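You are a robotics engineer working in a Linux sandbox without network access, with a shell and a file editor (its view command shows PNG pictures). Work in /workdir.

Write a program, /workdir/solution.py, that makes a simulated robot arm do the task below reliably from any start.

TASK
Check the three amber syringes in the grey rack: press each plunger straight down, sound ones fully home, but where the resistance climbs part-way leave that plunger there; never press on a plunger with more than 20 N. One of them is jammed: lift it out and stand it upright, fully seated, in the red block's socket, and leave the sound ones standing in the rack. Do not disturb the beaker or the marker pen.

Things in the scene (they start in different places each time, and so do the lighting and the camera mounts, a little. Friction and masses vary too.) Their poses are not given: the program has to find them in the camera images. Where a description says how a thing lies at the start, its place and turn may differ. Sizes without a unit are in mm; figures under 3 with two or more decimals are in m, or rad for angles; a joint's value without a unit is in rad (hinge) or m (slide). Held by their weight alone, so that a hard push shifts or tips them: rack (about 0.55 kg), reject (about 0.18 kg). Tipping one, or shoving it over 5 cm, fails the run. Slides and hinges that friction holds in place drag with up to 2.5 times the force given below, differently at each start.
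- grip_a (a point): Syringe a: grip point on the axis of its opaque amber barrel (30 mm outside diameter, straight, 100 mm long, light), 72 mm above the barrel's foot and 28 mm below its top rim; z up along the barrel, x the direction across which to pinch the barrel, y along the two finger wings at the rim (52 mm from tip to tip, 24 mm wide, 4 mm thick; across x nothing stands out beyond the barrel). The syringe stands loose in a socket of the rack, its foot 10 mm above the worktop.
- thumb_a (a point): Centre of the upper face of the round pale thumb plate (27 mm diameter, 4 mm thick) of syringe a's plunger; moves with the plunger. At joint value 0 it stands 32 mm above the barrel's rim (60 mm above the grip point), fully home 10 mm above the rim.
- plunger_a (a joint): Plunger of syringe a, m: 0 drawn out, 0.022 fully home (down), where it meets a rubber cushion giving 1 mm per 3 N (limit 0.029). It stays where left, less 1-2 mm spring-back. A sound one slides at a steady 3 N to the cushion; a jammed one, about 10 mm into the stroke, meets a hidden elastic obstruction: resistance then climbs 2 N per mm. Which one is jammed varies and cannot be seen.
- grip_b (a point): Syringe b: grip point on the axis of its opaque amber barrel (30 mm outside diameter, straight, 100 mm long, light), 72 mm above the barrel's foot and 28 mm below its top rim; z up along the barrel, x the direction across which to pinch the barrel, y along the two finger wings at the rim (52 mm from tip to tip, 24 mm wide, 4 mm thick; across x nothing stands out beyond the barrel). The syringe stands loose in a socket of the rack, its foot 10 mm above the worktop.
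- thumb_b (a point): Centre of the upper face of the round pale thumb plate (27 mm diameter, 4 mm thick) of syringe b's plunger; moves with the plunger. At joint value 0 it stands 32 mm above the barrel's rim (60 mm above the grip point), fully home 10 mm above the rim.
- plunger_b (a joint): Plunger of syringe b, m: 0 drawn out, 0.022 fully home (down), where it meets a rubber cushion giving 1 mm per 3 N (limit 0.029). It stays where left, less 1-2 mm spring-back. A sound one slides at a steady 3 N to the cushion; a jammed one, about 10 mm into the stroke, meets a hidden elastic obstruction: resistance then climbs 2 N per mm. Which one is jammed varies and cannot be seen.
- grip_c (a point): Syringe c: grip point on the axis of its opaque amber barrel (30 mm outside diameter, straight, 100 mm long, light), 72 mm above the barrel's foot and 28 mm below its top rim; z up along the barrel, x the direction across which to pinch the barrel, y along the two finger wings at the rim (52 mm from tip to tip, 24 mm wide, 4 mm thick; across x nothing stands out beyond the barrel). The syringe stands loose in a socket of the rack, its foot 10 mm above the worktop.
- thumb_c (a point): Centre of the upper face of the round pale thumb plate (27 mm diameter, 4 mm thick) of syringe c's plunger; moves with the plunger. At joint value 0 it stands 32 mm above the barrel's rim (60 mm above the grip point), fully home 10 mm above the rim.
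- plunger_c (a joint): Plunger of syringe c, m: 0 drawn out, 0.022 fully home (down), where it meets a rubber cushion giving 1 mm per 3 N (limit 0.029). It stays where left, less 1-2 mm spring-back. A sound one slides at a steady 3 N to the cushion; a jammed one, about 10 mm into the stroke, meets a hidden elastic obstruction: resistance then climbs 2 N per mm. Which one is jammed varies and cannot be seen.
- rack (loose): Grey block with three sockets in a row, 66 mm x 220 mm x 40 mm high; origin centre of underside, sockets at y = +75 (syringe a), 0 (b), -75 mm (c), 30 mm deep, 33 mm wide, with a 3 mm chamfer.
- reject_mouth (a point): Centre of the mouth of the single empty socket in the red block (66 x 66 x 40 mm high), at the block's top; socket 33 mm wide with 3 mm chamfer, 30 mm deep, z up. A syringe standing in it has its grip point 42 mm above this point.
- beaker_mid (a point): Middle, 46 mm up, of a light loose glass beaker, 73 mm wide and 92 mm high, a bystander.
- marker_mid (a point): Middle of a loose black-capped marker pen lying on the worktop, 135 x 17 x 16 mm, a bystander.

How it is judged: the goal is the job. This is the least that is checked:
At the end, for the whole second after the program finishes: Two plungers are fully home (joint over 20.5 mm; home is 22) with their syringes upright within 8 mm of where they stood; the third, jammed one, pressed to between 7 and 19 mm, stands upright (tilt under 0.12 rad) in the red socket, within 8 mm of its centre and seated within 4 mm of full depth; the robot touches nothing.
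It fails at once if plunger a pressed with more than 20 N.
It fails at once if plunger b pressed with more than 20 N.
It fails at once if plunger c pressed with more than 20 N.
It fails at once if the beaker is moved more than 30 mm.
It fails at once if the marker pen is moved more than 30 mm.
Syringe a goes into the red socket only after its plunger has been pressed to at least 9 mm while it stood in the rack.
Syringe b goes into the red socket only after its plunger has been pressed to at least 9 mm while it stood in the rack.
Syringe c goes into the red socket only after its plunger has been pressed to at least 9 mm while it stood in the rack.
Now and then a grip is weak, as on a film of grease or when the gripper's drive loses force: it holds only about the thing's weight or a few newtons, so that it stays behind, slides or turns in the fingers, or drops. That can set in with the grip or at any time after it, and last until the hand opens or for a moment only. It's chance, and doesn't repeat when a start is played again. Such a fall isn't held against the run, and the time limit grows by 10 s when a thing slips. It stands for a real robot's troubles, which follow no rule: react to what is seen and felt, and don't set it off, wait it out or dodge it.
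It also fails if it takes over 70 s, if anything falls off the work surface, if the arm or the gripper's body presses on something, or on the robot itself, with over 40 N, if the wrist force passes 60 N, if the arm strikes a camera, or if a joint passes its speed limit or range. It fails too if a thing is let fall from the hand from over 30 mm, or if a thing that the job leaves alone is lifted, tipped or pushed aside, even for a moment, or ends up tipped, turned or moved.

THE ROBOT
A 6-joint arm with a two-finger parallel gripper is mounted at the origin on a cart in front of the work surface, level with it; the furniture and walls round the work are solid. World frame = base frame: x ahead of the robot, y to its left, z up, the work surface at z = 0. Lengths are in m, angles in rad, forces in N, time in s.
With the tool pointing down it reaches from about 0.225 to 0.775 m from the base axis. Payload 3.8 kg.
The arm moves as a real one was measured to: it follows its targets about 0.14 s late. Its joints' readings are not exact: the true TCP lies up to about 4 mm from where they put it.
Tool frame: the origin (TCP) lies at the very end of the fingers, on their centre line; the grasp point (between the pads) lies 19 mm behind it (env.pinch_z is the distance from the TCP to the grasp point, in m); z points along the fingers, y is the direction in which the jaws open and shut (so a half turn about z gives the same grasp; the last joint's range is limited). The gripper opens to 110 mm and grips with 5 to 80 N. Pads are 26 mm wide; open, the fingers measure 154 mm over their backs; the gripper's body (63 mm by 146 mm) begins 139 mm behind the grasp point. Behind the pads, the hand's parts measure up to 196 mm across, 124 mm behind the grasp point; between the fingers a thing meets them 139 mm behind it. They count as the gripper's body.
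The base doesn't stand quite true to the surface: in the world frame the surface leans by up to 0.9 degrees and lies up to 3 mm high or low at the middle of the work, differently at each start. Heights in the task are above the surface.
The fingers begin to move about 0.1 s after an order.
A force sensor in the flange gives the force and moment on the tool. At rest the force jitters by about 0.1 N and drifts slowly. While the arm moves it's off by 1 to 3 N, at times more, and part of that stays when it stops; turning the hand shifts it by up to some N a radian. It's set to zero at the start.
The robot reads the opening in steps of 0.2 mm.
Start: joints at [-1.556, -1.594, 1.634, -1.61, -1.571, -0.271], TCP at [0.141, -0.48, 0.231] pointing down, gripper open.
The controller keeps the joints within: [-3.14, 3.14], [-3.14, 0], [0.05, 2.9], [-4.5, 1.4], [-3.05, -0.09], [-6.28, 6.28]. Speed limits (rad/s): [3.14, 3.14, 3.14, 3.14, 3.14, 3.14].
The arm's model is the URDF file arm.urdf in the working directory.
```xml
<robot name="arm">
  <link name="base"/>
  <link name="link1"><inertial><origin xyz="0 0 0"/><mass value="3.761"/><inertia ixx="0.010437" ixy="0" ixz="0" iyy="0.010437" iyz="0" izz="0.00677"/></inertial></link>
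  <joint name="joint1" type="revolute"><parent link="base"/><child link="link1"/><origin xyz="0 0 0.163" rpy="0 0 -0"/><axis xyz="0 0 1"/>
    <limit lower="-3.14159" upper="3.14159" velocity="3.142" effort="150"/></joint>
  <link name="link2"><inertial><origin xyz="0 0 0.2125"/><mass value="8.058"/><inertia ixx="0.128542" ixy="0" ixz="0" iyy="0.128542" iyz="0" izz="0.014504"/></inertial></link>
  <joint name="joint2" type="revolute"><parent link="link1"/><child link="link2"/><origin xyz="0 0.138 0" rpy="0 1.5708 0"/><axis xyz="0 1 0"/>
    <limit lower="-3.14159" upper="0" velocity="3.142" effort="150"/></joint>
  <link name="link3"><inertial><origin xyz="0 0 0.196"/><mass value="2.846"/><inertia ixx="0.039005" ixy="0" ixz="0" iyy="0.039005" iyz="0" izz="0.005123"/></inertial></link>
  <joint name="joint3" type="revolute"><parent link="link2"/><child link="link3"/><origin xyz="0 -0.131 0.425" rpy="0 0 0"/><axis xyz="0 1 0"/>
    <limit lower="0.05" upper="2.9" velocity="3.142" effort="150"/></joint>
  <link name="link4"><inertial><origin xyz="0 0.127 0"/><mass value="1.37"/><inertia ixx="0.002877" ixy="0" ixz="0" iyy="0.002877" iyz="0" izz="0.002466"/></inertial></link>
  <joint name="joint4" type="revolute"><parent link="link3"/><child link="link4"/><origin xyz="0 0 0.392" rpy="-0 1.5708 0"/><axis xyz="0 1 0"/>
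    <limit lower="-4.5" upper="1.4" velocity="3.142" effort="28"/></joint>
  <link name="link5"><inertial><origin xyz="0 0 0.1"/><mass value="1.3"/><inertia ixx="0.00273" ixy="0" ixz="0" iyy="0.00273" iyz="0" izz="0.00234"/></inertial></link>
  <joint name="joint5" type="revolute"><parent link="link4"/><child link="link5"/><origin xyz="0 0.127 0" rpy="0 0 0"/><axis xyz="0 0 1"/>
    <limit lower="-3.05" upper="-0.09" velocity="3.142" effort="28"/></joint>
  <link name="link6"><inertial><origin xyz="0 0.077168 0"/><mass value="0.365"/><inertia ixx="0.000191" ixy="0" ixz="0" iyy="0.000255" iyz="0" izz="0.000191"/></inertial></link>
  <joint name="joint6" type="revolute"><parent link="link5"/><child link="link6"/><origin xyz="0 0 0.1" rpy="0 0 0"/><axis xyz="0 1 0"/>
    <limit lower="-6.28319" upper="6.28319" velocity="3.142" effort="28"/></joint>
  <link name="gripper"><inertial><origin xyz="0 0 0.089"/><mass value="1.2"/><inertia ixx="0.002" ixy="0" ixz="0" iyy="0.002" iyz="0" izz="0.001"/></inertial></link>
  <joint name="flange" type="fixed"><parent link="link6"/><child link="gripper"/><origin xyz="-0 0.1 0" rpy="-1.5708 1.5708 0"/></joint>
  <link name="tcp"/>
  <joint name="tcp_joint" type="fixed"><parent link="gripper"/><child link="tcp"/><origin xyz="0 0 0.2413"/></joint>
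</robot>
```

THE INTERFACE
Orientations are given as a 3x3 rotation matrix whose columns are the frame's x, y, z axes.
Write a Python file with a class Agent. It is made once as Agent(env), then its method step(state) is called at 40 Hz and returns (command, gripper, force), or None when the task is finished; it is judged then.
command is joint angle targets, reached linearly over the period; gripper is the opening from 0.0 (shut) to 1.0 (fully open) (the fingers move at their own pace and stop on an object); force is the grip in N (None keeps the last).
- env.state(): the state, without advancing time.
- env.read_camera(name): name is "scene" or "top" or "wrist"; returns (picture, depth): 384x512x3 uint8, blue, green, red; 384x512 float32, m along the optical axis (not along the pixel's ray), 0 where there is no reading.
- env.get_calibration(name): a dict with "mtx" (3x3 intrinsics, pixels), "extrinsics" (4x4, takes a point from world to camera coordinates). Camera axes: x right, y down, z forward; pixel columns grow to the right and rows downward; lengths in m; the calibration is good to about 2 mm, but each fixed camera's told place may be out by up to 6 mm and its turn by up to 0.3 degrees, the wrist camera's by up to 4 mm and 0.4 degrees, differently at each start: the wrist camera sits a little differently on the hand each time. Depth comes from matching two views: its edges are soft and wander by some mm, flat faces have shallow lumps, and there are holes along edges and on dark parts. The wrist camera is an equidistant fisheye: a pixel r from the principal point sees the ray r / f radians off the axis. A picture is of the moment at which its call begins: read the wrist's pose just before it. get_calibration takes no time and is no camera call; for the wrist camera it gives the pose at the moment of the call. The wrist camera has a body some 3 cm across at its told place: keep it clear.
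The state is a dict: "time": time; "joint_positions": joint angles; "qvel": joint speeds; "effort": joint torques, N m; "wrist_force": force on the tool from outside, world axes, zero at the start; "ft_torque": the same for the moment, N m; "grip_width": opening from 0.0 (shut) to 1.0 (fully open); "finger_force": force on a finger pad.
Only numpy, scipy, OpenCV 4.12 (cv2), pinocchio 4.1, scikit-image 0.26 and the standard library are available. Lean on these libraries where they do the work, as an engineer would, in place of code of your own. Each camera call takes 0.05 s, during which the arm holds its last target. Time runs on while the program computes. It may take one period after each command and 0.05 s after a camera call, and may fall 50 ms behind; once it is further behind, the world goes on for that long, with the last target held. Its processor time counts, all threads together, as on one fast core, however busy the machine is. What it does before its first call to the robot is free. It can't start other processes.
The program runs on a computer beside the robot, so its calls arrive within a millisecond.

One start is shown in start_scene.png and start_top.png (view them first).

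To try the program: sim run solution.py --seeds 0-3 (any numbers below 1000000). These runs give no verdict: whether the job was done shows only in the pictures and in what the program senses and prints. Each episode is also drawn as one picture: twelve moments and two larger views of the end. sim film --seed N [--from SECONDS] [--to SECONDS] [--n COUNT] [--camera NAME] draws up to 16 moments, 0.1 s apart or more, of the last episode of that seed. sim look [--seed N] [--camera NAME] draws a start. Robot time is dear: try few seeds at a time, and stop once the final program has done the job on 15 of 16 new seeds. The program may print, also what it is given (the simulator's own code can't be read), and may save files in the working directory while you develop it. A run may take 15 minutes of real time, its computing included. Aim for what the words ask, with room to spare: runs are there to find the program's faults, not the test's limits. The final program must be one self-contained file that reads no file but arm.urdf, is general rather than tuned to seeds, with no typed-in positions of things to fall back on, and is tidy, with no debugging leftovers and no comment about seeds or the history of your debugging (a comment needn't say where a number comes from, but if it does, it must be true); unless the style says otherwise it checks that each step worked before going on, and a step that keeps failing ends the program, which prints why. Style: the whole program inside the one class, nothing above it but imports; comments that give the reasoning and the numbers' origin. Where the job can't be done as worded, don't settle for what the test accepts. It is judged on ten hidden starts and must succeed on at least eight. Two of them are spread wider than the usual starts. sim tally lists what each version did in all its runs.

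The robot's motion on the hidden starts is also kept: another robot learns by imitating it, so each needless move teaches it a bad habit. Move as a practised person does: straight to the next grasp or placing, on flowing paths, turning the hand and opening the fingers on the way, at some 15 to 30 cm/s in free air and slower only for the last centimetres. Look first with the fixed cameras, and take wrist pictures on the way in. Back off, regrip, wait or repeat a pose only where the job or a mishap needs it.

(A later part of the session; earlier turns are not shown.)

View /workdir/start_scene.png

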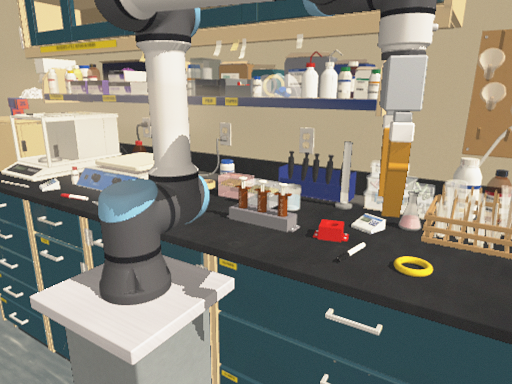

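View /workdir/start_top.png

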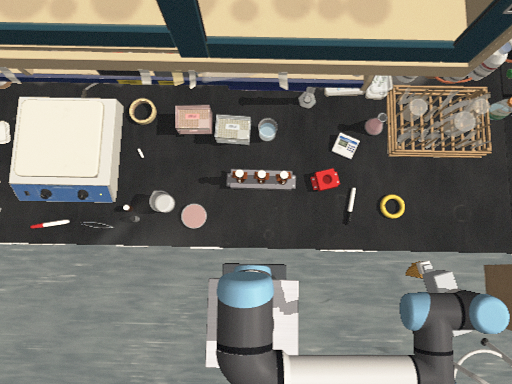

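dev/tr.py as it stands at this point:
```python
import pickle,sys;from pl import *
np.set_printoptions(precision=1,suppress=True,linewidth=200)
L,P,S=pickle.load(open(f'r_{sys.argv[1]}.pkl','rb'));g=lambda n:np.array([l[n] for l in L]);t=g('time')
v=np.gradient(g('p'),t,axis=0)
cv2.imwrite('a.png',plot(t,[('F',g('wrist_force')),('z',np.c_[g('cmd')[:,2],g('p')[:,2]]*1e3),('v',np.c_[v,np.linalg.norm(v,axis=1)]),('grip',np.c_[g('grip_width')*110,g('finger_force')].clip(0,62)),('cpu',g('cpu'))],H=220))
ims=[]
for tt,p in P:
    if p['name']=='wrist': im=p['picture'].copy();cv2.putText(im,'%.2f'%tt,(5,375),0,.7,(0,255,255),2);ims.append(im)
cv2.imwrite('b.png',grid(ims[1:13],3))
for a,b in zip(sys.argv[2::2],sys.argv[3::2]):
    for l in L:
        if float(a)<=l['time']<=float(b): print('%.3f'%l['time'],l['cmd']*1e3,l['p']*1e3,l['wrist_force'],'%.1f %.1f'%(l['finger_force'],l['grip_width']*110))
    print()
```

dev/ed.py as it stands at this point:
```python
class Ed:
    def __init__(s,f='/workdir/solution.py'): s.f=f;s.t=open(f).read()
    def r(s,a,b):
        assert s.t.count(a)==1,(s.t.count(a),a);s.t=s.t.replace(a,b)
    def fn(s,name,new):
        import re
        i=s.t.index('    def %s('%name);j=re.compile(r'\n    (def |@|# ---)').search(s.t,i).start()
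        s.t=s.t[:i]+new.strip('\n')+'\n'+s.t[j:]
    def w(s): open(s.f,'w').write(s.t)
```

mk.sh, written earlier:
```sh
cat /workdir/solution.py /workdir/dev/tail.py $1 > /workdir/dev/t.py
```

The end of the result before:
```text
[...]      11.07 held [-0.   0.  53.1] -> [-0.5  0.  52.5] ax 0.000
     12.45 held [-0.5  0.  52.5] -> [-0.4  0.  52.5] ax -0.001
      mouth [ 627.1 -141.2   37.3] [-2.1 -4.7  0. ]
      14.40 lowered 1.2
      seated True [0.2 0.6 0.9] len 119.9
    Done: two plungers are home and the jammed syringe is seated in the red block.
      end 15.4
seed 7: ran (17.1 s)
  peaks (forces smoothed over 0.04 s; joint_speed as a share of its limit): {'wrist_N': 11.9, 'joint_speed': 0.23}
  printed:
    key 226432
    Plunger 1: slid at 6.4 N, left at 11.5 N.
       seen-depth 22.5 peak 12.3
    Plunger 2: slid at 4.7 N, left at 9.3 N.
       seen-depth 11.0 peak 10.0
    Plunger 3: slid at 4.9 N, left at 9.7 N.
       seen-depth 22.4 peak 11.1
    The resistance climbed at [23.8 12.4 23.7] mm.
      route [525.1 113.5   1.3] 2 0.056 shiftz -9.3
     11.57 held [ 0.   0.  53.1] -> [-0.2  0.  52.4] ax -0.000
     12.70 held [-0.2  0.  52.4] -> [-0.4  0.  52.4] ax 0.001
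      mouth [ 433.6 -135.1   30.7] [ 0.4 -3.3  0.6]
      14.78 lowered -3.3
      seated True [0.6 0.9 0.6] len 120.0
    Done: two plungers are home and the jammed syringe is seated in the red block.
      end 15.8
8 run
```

```bash
cd /workdir/dev; python3 tr.py 226432 14.3 15.0;python3 tr.py 12226 11.0 11.7; python3 tr.py 99027 13.3 14.1; cd ..; sed -i 's/W\[3:5\]/W[2:4]/' dev/ov.py; cp dev/a.png dev/c.png; python3 dev/ov.py 99027 11779 226432
```

View /workdir/dev/a.png

View /workdir/dev/b.png

```text
14.300 [ 434. -138.   54.] [ 433.9 -137.9   55.9] [-0.3 -0.5 -1.3] 15.0 27.3
14.325 [ 434.  -138.    53.7] [ 433.9 -138.    55.6] [-0.4 -0.4 -1.2] 15.0 27.3
14.350 [ 434.  -138.    53.4] [ 433.9 -138.    55.2] [ 0.1 -0.6 -0.8] 15.0 27.3
14.375 [ 434.  -138.    53.1] [ 433.9 -138.    55. ] [ 0.1 -0.6  1.7] 15.0 27.3
14.400 [ 434.  -138.    52.8] [ 434.  -138.    54.7] [ 0.1 -0.3  2.1] 15.0 27.3
14.425 [ 434.  -138.    52.5] [ 434.1 -138.1   54.5] [-0.1 -0.2  1.8] 15.0 27.3
14.450 [ 434.  -138.    52.2] [ 434.1 -138.1   54.2] [-0.1 -0.2  1.2] 15.0 27.3
14.475 [ 434.  -138.    51.9] [ 434.1 -138.1   53.9] [-0.2 -0.4  1.8] 15.0 27.3
14.500 [ 434.  -138.    51.6] [ 434.1 -138.1   53.6] [-0.3 -0.5  1.6] 15.0 27.3
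14.525 [ 434.  -138.    51.3] [ 434.1 -138.1   53.3] [-0.4 -0.   1.3] 15.0 27.3
14.550 [ 434. -138.   51.] [ 434.1 -138.1   53. ] [-0.  -0.1  1.7] 15.0 27.3
14.575 [ 434.  -138.    50.7] [ 434.1 -138.1   52.7] [-0.4 -0.2  1.7] 15.0 27.3
14.600 [ 434.  -138.    50.4] [ 434.1 -138.1   52.4] [-0.5 -0.1  1.6] 15.0 27.3
14.625 [ 434.  -138.    50.1] [ 434.1 -138.1   52.1] [-0.2 -0.2  1.5] 15.0 27.3
14.650 [ 434.  -138.    49.8] [ 434.1 -138.1   51.8] [-0.4 -0.3  1.7] 15.0 27.3
14.675 [ 434.  -138.    49.5] [ 434.1 -138.1   51.5] [-0.6 -0.3  1.7] 15.0 27.3
14.700 [ 434.  -138.    49.2] [ 434.1 -138.1   51.2] [-0.2 -0.3  1.6] 15.0 27.3
14.725 [ 434.  -138.    48.9] [ 434.1 -138.1   50.9] [-0.3 -0.4  1.9] 15.0 27.3
14.750 [ 434.  -138.    48.6] [ 434.1 -138.1   50.6] [-0.3 -0.1  1.8] 15.0 27.3
14.775 [ 434.  -138.    48.6] [ 434.1 -138.1   50.3] [-0.3 -0.3  2. ] 15.0 27.3
14.800 [ 434.  -138.    48.6] [ 434.1 -138.1   50. ] [-0.1 -0.3  2. ] 15.0 27.3
14.825 [ 434.  -138.    48.6] [ 434.1 -138.1   49.7] [ 0.  -0.5  1.9] 15.0 27.3
14.850 [ 434.  -138.    48.6] [ 434.1 -138.1   49.4] [ 0.1 -0.4  1.7] 15.0 27.3
14.875 [ 434.  -138.    48.6] [ 434.1 -138.1   49.2] [ 0.  -0.4  1.8] 15.0 27.3
14.900 [ 434.  -138.    48.6] [ 434.  -138.1   49.1] [ 0.2 -0.3  0.5] 0.0 30.3
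14.925 [ 434.  -138.    48.6] [ 434.  -138.1   48.9] [-0.1 -0.2  0.2] 0.0 36.3
14.950 [ 434.  -138.    48.9] [ 434.  -138.    48.8] [ 0.2 -0.5 -0.2] 0.0 44.3
14.975 [ 434.  -138.    49.4] [ 434.  -138.    48.7] [ 0.1 -0.7  0.2] 0.0 50.7
15.000 [ 434.  -138.    50.5] [ 434.  -138.    48.7] [ 0.2 -0.4  0. ] 0.0 54.4

11.000 [561.9 225.9  77.8] [561.8 225.9  78.2] [0.1 1.9 0. ] 0.0 48.8
11.025 [561.9 225.9  77.8] [561.9 225.9  78.1] [-0.3  2.   0.3] 0.0 46.9
11.050 [561.9 225.9  77.8] [561.9 225.9  78. ] [-0.4  2.   0.4] 0.0 44.9
11.075 [561.9 225.9  77.8] [561.9 225.9  78. ] [-0.   1.8  0.4] 0.0 42.8
11.100 [561.9 225.9  77.8] [561.9 225.9  77.9] [-0.4  1.9  0.2] 0.0 40.9
11.125 [561.9 225.9  77.8] [561.9 225.9  77.9] [-0.2  1.6  0.3] 0.0 38.9
11.150 [561.9 225.9  77.8] [561.9 225.9  77.9] [-0.3  1.8  0.3] 0.0 37.0
11.175 [561.9 225.9  77.8] [561.9 225.9  77.9] [-0.1  1.9  0.4] 0.0 34.8
11.200 [561.9 225.9  77.8] [561.9 225.9  77.8] [-0.2  1.9 -0. ] 0.0 32.9
11.225 [561.9 225.9  77.8] [561.9 225.9  77.8] [-0.4  1.8  0.4] 0.0 31.0
11.250 [561.9 225.9  77.8] [561.9 225.9  77.8] [-0.1  1.9  0.2] 0.0 28.8
11.275 [561.9 225.9  77.9] [561.9 225.9  77.8] [-0.3  1.9  0.8] 15.3 27.3
11.300 [561.9 225.9  78.1] [561.9 225.9  77.8] [-0.6  1.8  0.5] 15.0 27.3
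11.325 [561.9 225.9  78.9] [561.9 225.9  77.8] [-0.3  1.7  0.4] 15.0 27.3
11.350 [561.9 225.9  80.3] [561.9 225.9  77.8] [-0.3  1.7 -0.1] 15.0 27.3
11.375 [561.9 225.9  82.4] [561.9 225.9  77.9] [-0.3  2.  -0.9] 15.0 27.3
11.400 [561.9 225.9  85.3] [561.8 225.9  78. ] [-0.3  2.1 -1.8] 15.0 27.3
11.425 [561.9 225.9  88.9] [561.7 225.9  78.3] [-0.3  1.9 -1.9] 15.0 27.3
11.450 [561.9 225.9  93.1] [561.7 225.9  79. ] [ 0.   2.3 -2.5] 15.0 27.3
11.475 [561.9 225.9  97.9] [561.6 225.9  80.1] [ 0.2  2.2 -2.5] 9.0 27.7
11.500 [561.9 225.9 102.8] [561.5 225.9  81.8] [ 0.2  1.5 -3.4] 16.2 27.3
11.525 [561.9 225.9 107.8] [561.5 225.8  83.9] [-0.3  1.7 -4.2] 15.0 27.3
11.550 [561.9 225.9 112.8] [561.5 225.8  86.8] [-0.3  2.  -3.4] 15.0 27.3
11.625 [561.9 225.9 117.4] [561.9 225.9  97.4] [-0.3  1.3 -0.5] 15.0 27.3
11.650 [561.9 225.9 121.6] [562.1 225.9 100.5] [ 0.6  1.9 -1.1] 15.0 27.3
11.675 [561.7 225.9 125.2] [562.  225.9 103.4] [ 0.4  1.5 -2.4] 15.0 27.3
11.700 [561.1 225.8 128. ] [561.9 225.9 106.4] [-0.4  2.  -3.3] 15.0 27.3

13.300 [ 427.9 -266.6   96.1] [ 430.4 -262.1  109.3] [-1.3 -1.  -0.1] 15.0 27.3
13.325 [ 427.9 -266.6   94.7] [ 429.7 -263.5  107.5] [-0.5 -1.2 -0.8] 15.0 27.3
13.350 [ 427.9 -266.6   93.7] [ 429.2 -264.5  105.4] [-0.5 -1.4 -2. ] 15.0 27.3
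13.375 [ 427.9 -266.6   93.1] [ 428.7 -265.1  103.2] [-0.  -1.3 -2. ] 15.0 27.3
13.400 [ 427.9 -266.6   92.3] [ 428.4 -265.6  101.1] [-0.3 -1.2 -1.8] 15.0 27.3
13.425 [ 427.9 -266.6   91.4] [ 428.2 -265.8   99.3] [-0.6 -1.1 -2. ] 15.0 27.3
13.450 [ 427.9 -266.6   90.4] [ 428.  -266.    97.6] [-1.  -0.8 -2. ] 15.0 27.3
13.475 [ 427.9 -266.6   89.4] [ 427.9 -266.2   96.1] [-0.1 -0.6 -2. ] 15.0 27.3
13.500 [ 427.9 -266.6   88.4] [ 427.9 -266.3   94.9] [-0.2 -0.7 -1.5] 15.0 27.3
13.525 [ 427.9 -266.6   87.4] [ 427.8 -266.4   93.7] [-0.2 -0.4 -1.4] 15.0 27.3
13.550 [ 427.9 -266.6   86.4] [ 427.8 -266.4   92.7] [-0.6 -0.5 -1.6] 15.0 27.3
13.575 [ 427.9 -266.6   85.4] [ 427.8 -266.5   91.6] [-0.5 -0.7 -1.7] 15.0 27.3
13.600 [ 427.9 -266.6   84.4] [ 427.8 -266.5   90.6] [-0.6 -1.1 -1.4] 15.0 27.3
13.625 [ 427.9 -266.6   83.4] [ 427.8 -266.5   89.6] [-0.1 -0.9 -1.1] 15.0 27.3
13.650 [ 427.9 -266.6   82.4] [ 427.8 -266.5   88.5] [ 0.1 -0.6 -1. ] 15.0 27.3
13.675 [ 427.9 -266.6   81.4] [ 427.8 -266.6   87.5] [ 0.2 -0.7 -1.3] 15.0 27.3
13.700 [ 427.9 -266.6   80.4] [ 427.8 -266.6   86.5] [-0.3 -1.  -1.5] 15.0 27.3
13.725 [ 427.9 -266.6   79.4] [ 427.8 -266.6   85.5] [-0.6 -0.7 -1.8] 15.0 27.3
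13.750 [ 427.9 -266.6   78.4] [ 427.8 -266.6   84.5] [-0.5 -0.3  0.5] 15.0 27.3
13.775 [ 427.9 -266.6   78.4] [ 428.  -266.7   83.7] [ 1.  -0.1  9.8] 15.0 27.3
13.800 [ 427.9 -266.6   78.5] [ 428.3 -266.9   83. ] [ 0.7 -0.4 15.1] 15.0 27.3
13.825 [ 427.9 -266.6   78.9] [ 428.3 -267.    82.2] [ 1.  -1.2 -1.7] 15.0 27.3
13.850 [ 427.9 -266.6   79.4] [ 428.1 -266.8   81.1] [-0.1 -1.1 -2.1] 15.0 27.3
13.875 [ 427.9 -266.6   80.2] [ 427.9 -266.6   80.2] [-0.1 -0.6 -2.4] 15.0 27.3
13.900 [ 427.9 -266.6   81. ] [ 427.8 -266.5   79.7] [ 0.5 -0.5 -1.9] 15.0 27.3
13.925 [ 427.9 -266.6   81.9] [ 427.8 -266.5   79.4] [ 0.6 -0.4 -1.9] 15.0 27.3
13.950 [ 427.9 -266.6   82.6] [ 427.8 -266.5   79.4] [ 0.2 -0.7 -2.1] 15.0 27.3
13.975 [ 427.9 -266.6   83.2] [ 427.7 -266.5   79.6] [ 0.2 -0.7 -2.1] 15.0 27.3
14.000 [ 427.9 -266.6   83.5] [ 427.8 -266.5   80. ] [-0.2 -1.  -2. ] 15.0 27.3
14.025 [ 427.9 -266.6   83.7] [ 427.8 -266.5   80.5] [-0.3 -0.7 -1.9] 15.0 27.3
14.050 [ 427.9 -266.6   83.7] [ 427.8 -266.5   81.1] [ 0.2 -0.5 -1.4] 15.0 27.3
14.075 [ 427.9 -266.6   83.7] [ 427.8 -266.6   81.7] [ 0.  -0.7 -1.3] 15.0 27.3
14.100 [ 427.9 -266.6   83.7] [ 427.8 -266.6   82.1] [ 0.2 -0.8 -1.3] 15.0 27.3

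Traceback (most recent call last):
  File "/workdir/dev/ov.py", line 17, in <module>
    print(k,h.actInv(pl)*1e3,'plate-rim',s)
            ~~~~~~~~^^^^
Boost.Python.ArgumentError: Python argument types in
    SE3.actInv(SE3, NoneType)
did not match C++ signature:
    actInv(pinocchio::SE3Tpl<double, 0> {lvalue} self, pinocchio::InertiaTpl<double, 0> inertia)
    actInv(pinocchio::SE3Tpl<double, 0> {lvalue} self, pinocchio::ForceTpl<double, 0> force)
    actInv(pinocchio::SE3Tpl<double, 0> {lvalue} self, pinocchio::MotionTpl<double, 0> motion)
    actInv(pinocchio::SE3Tpl<double, 0> {lvalue} self, pinocchio::SE3Tpl<double, 0> M)
    actInv(pinocchio::SE3Tpl<double, 0> {lvalue} self, Eigen::Matrix<double, 3, 1, 0, 3, 1> point)
```

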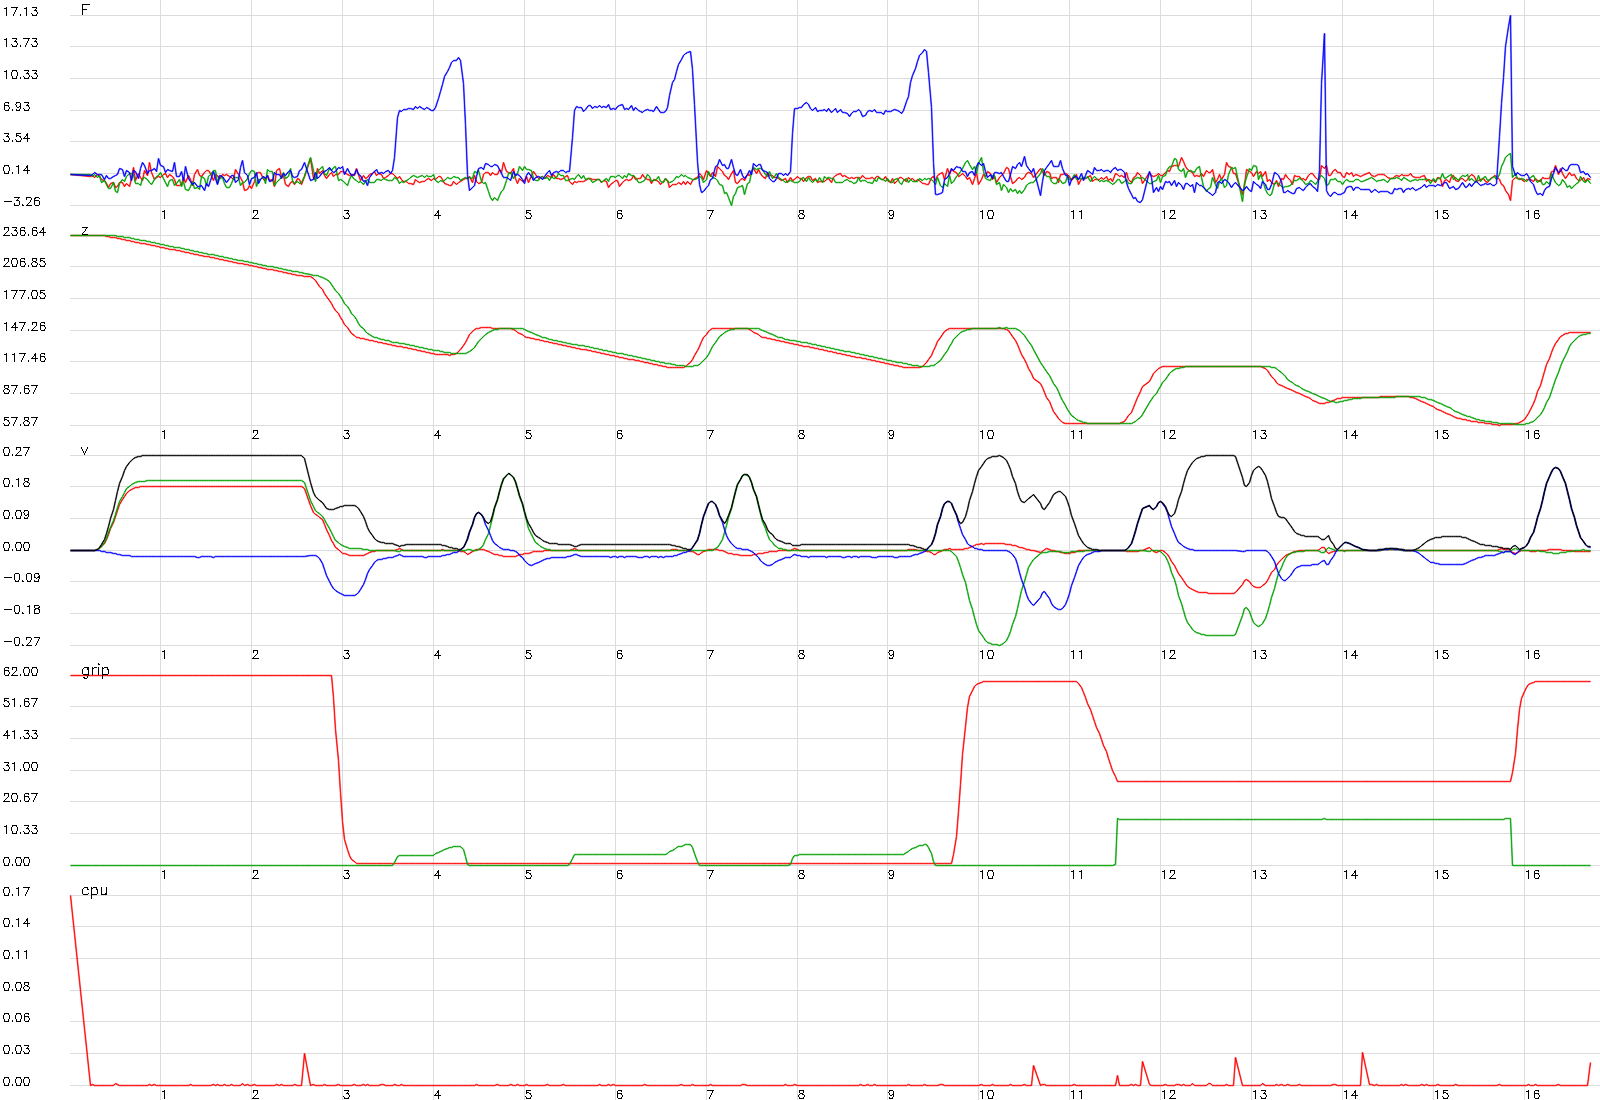

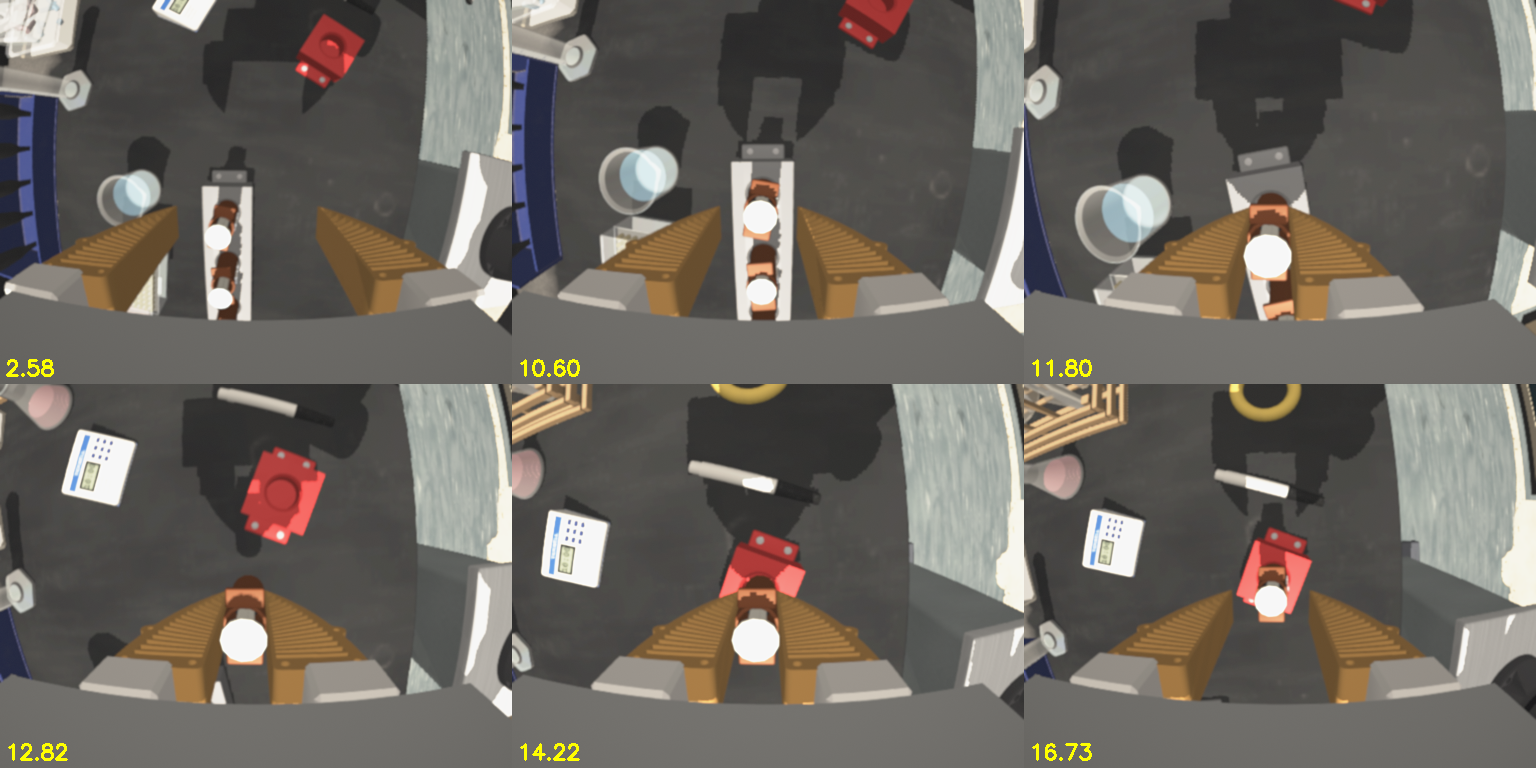

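```bash
cd /workdir/dev; python3 - <<'E'
from ed import Ed
e=Ed()
e.r("""            axis = axis if foot_hidden else turns[scores.argmax()] @ axis
""","""            swung = turns[scores.argmax()] @ axis
            if not foot_hidden and np.linalg.norm(swung - axis) > 0.025:   # less is within the fit's scatter
                axis = swung
""")
e.r("self.mouth) < 0.105","self.mouth) < 0.085")
e.r("""+ 0.001 * self.UP)
                yield from self.holding(self.settle())""","""+ 0.001 * self.UP)
                yield from self.holding(self.until(0.1))""")
e.w()
E
cat > f1.py <<'E'

def _fault(s,r):
    if s.held is not None and s.jaw==0 and s.nf==0:
        rng=np.random.default_rng(s.key);d=s.flat(s.mouth-s.berth)
        if s.flat(s.foot()-s.berth)>d*rng.uniform(.1,.85): s.nf=1;s.tend=s.state['time']+.3;print('INJECT',s.state['time'])
    if s.state['time']<s.tend: return r[0],.031/.11,r[2]
    return r
Agent.FAULT=1;Agent.fault=_fault
E
sh mk.sh f1.py; cd ..; sim run dev/t.py --seeds 8-11 | grep -v 'Plunger\|seen-depth'
```

```text
seed 8: ran (17.72 s)
  peaks (forces smoothed over 0.04 s; joint_speed as a share of its limit): {'wrist_N': 9.33, 'joint_speed': 0.26}
  printed:
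    key 27000
    The resistance climbed at [23.6 12.4 23.8] mm.
      route [484.1  66.7   8.1] 2 0.079 shiftz -2.6
     11.28 held [ 0.  -0.  53.1] -> [ 1.  -0.  52.5] ax 0.000
    INJECT 12.425
     12.60 held [ 1.  -0.  52.5] -> [ 1.1  0.  66.9] ax 0.000
      mouth [ 522.8 -178.1   37.4] [ 2.4 -0.4  1. ]
    Mishap at 12.9 s: the barrel slid out of the fingers.
     14.30 loose wrist (array([533.8, -88.7,  11.3]), array([ 2.5, 99.1, 13.3]))
     15.85 loose wrist (array([532.2, -91.4,  11.1]), array([ 3.6, 99.1, 12.6]))
     16.05 loose wrist (array([532.1, -91.3,  11.1]), array([ 3.8, 99.1, 12.8]))
    Stopped: the fallen syringe lies where the hand cannot safely take it.
      end 16.4
seed 9: ran (37.4 s, 0.07 s of it while the program computed)
  peaks (forces smoothed over 0.04 s; joint_speed as a share of its limit): {'wrist_N': 26.83, 'joint_speed': 0.51}
  printed:
    key 72156
    The resistance climbed at [23.7 12.3 23.8] mm.
      route [571.3 128.5   9.2] 2 0.063 shiftz -1.7
     11.85 held [-0.   0.  53.1] -> [ 0.3 -0.  53.1] ax 0.000
    INJECT 12.6
    Mishap at 13.1 s: the barrel slid out of the fingers.
     14.45 loose wrist (array([460.3,  16.3,  12.9]), array([-66.1, -75. ,   0.3]))
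     15.62 loose wrist (array([460.4,  15.4,  12.6]), array([-67.2, -74.1,   0.5]))
     15.82 loose wrist (array([460.1,  15.2,  12.7]), array([-67.4, -73.9,   0.6]))
     18.48 loose wrist (array([462. ,  17. ,  12.1]), array([-67.2, -74. ,  -0.1]))
     23.07 held [-51.7  -0.   12. ] -> [-52.5  -0.   11.5] ax 0.942
      mouth [ 433.5 -135.6   38.3] None
     23.65 held [-52.5  -0.   11.5] -> [-52.7   0.   11.7] ax 0.941
      mouth [ 433.5 -135.6   38.3] None
     24.15 held [-52.7   0.   11.7] -> [-52.5  -0.   11.7] ax 0.941
      mouth [ 433.5 -135.6   38.3] None
    Mishap at 24.6 s: the wrist camera does not find the red block.
     24.98 held [-52.5  -0.   11.7] -> [-52.2   0.   11.5] ax 0.941
      25.98 lowered 44.1
     26.98 loose wrist (array([ 425.7, -113.5,   40.7]), array([  1. ,   0.7, 100. ]))
     28.80 loose wrist (array([ 426.2, -113.5,   38.8]), array([  0.,   0., 100.]))
     29.00 loose wrist (array([ 426.5, -114.2,   38.8]), array([  0.,   0., 100.]))
      seated False None len 120.0
      route [ 426.4 -114.    38.6] 1 0.063 shiftz -1.7
     31.80 held [ 0.  -0.  53.1] -> [ 0.4 -0.  53.1] ax -0.000
     31.80 held [ 0.4 -0.  53.1] -> [ 0.4 -0.  53.1] ax -0.000
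      mouth [ 433.5 -135.6   38.3] None
     33.10 held [ 0.4 -0.  53.1] -> [ 0.4 -0.  53.2] ax -0.000
      mouth [ 433.5 -135.6   38.3] [ 1.2 -0.7  0.3]
      35.08 lowered -0.1
      seated True [0.4 0.2 0.4] len 120.4
    Done: two plungers are home and the jammed syringe is seated in the red block.
      end 36.0
seed 10: ran (25.24 s, 0.09 s of it while the program computed)
  peaks (forces smoothed over 0.04 s; joint_speed as a share of its limit): {'wrist_N': 13.22, 'joint_speed': 0.57}
  printed:
    key 124975
    The resistance climbed at [23.8 23.5 12.2] mm.
      route [534.8 150.9  10. ] 3 0.064 shiftz -0.6
     11.32 held [ 0.  -0.  53.1] -> [ 0.2 -0.  52.9] ax 0.000
    INJECT 12.65
     12.90 held [ 0.2 -0.  52.9] -> [ 0.2 -0.  52.9] ax 0.000
      mouth [ 420.1 -146.2   39.4] [4.8 1.1 1.4]
    Mishap at 13.1 s: the barrel slid out of the fingers.
     14.53 loose wrist (array([410.6, -55. ,  18.5]), array([ 23.5, -82.3,  51.7]))
     14.72 loose wrist (array([411. , -50.9,  15.4]), array([ 22.2, -82.1,  52.6]))
     14.93 loose wrist (array([410.8, -43.5,  10.8]), array([ 19.3, -83. ,  52.3]))
     15.12 loose wrist (array([411.8, -43.6,  10.7]), array([ 17.4, -83.2,  52.7]))
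     17.87 loose wrist (array([409.3, -42.2,  11.3]), array([ 20.2, -83.9,  50.5]))
     21.42 held [-38.9   0.   20. ] -> [-37.9   0.   17.1] ax 0.725
      mouth [ 424.9 -145.1   40.8] [ 2.4 -8.6 -0.3]
      22.92 lowered 3.9
      seated True [ 1.  -1.   0.3] len 119.2
    Done: two plungers are home and the jammed syringe is seated in the red block.
      end 23.9
seed 11: ran (25.27 s, 0.07 s of it while the program computed)
  peaks (forces smoothed over 0.04 s; joint_speed as a share of its limit): {'wrist_N': 16.54, 'joint_speed': 0.41}
  printed:
    key 74382
    The resistance climbed at [12.8 23.8 23.2] mm.
      route [438.8  56.    7.6] 1 0.062 shiftz -3.1
     11.68 held [-0.  -0.  53.1] -> [ 0.6 -0.  52.9] ax 0.000
    INJECT 12.6
     12.72 held [ 0.6 -0.  52.9] -> [ 0.7 -0.  53. ] ax 0.000
      mouth [ 407.4 -197.3   36.9] [-1.6 -5.1  0.2]
    Mishap at 13.1 s: the barrel slid out of the fingers.
     14.45 loose wrist (array([ 418.7, -124.1,   10.1]), array([29.6, 94.4, 14.4]))
     15.82 loose wrist (array([ 416.3, -127. ,   10.5]), array([30.4, 94.4, 13. ]))
     16.02 loose wrist (array([ 416. , -127.1,   10.4]), array([32. , 93.8, 13.1]))
     17.48 loose wrist (array([ 416.7, -126.7,   11.6]), array([31.8, 93.9, 13.2]))
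     21.30 held [-38.9  -0.   27.6] -> [-38.2  -0.   26.6] ax 0.707
      mouth [ 405.7 -202.4   37.1] [1.1 2.8 1.7]
      22.95 lowered 1.2
      seated True [ 0.5  1.2 -0.4] len 118.9
    Done: two plungers are home and the jammed syringe is seated in the red block.
      end 23.9
seed 8 drawn, picture: /workdir/pics/film_31_8.png
seed 9 drawn, picture: /workdir/pics/film_31_9.png
seed 10 drawn, picture: /workdir/pics/film_31_10.png
seed 11 drawn, picture: /workdir/pics/film_31_11.png
4 run
```

View /workdir/pics/film_31_8.png

View /workdir/pics/film_31_9.png

```bash
cd /workdir/dev; python3 tr.py 72156
```

View /workdir/dev/b.png

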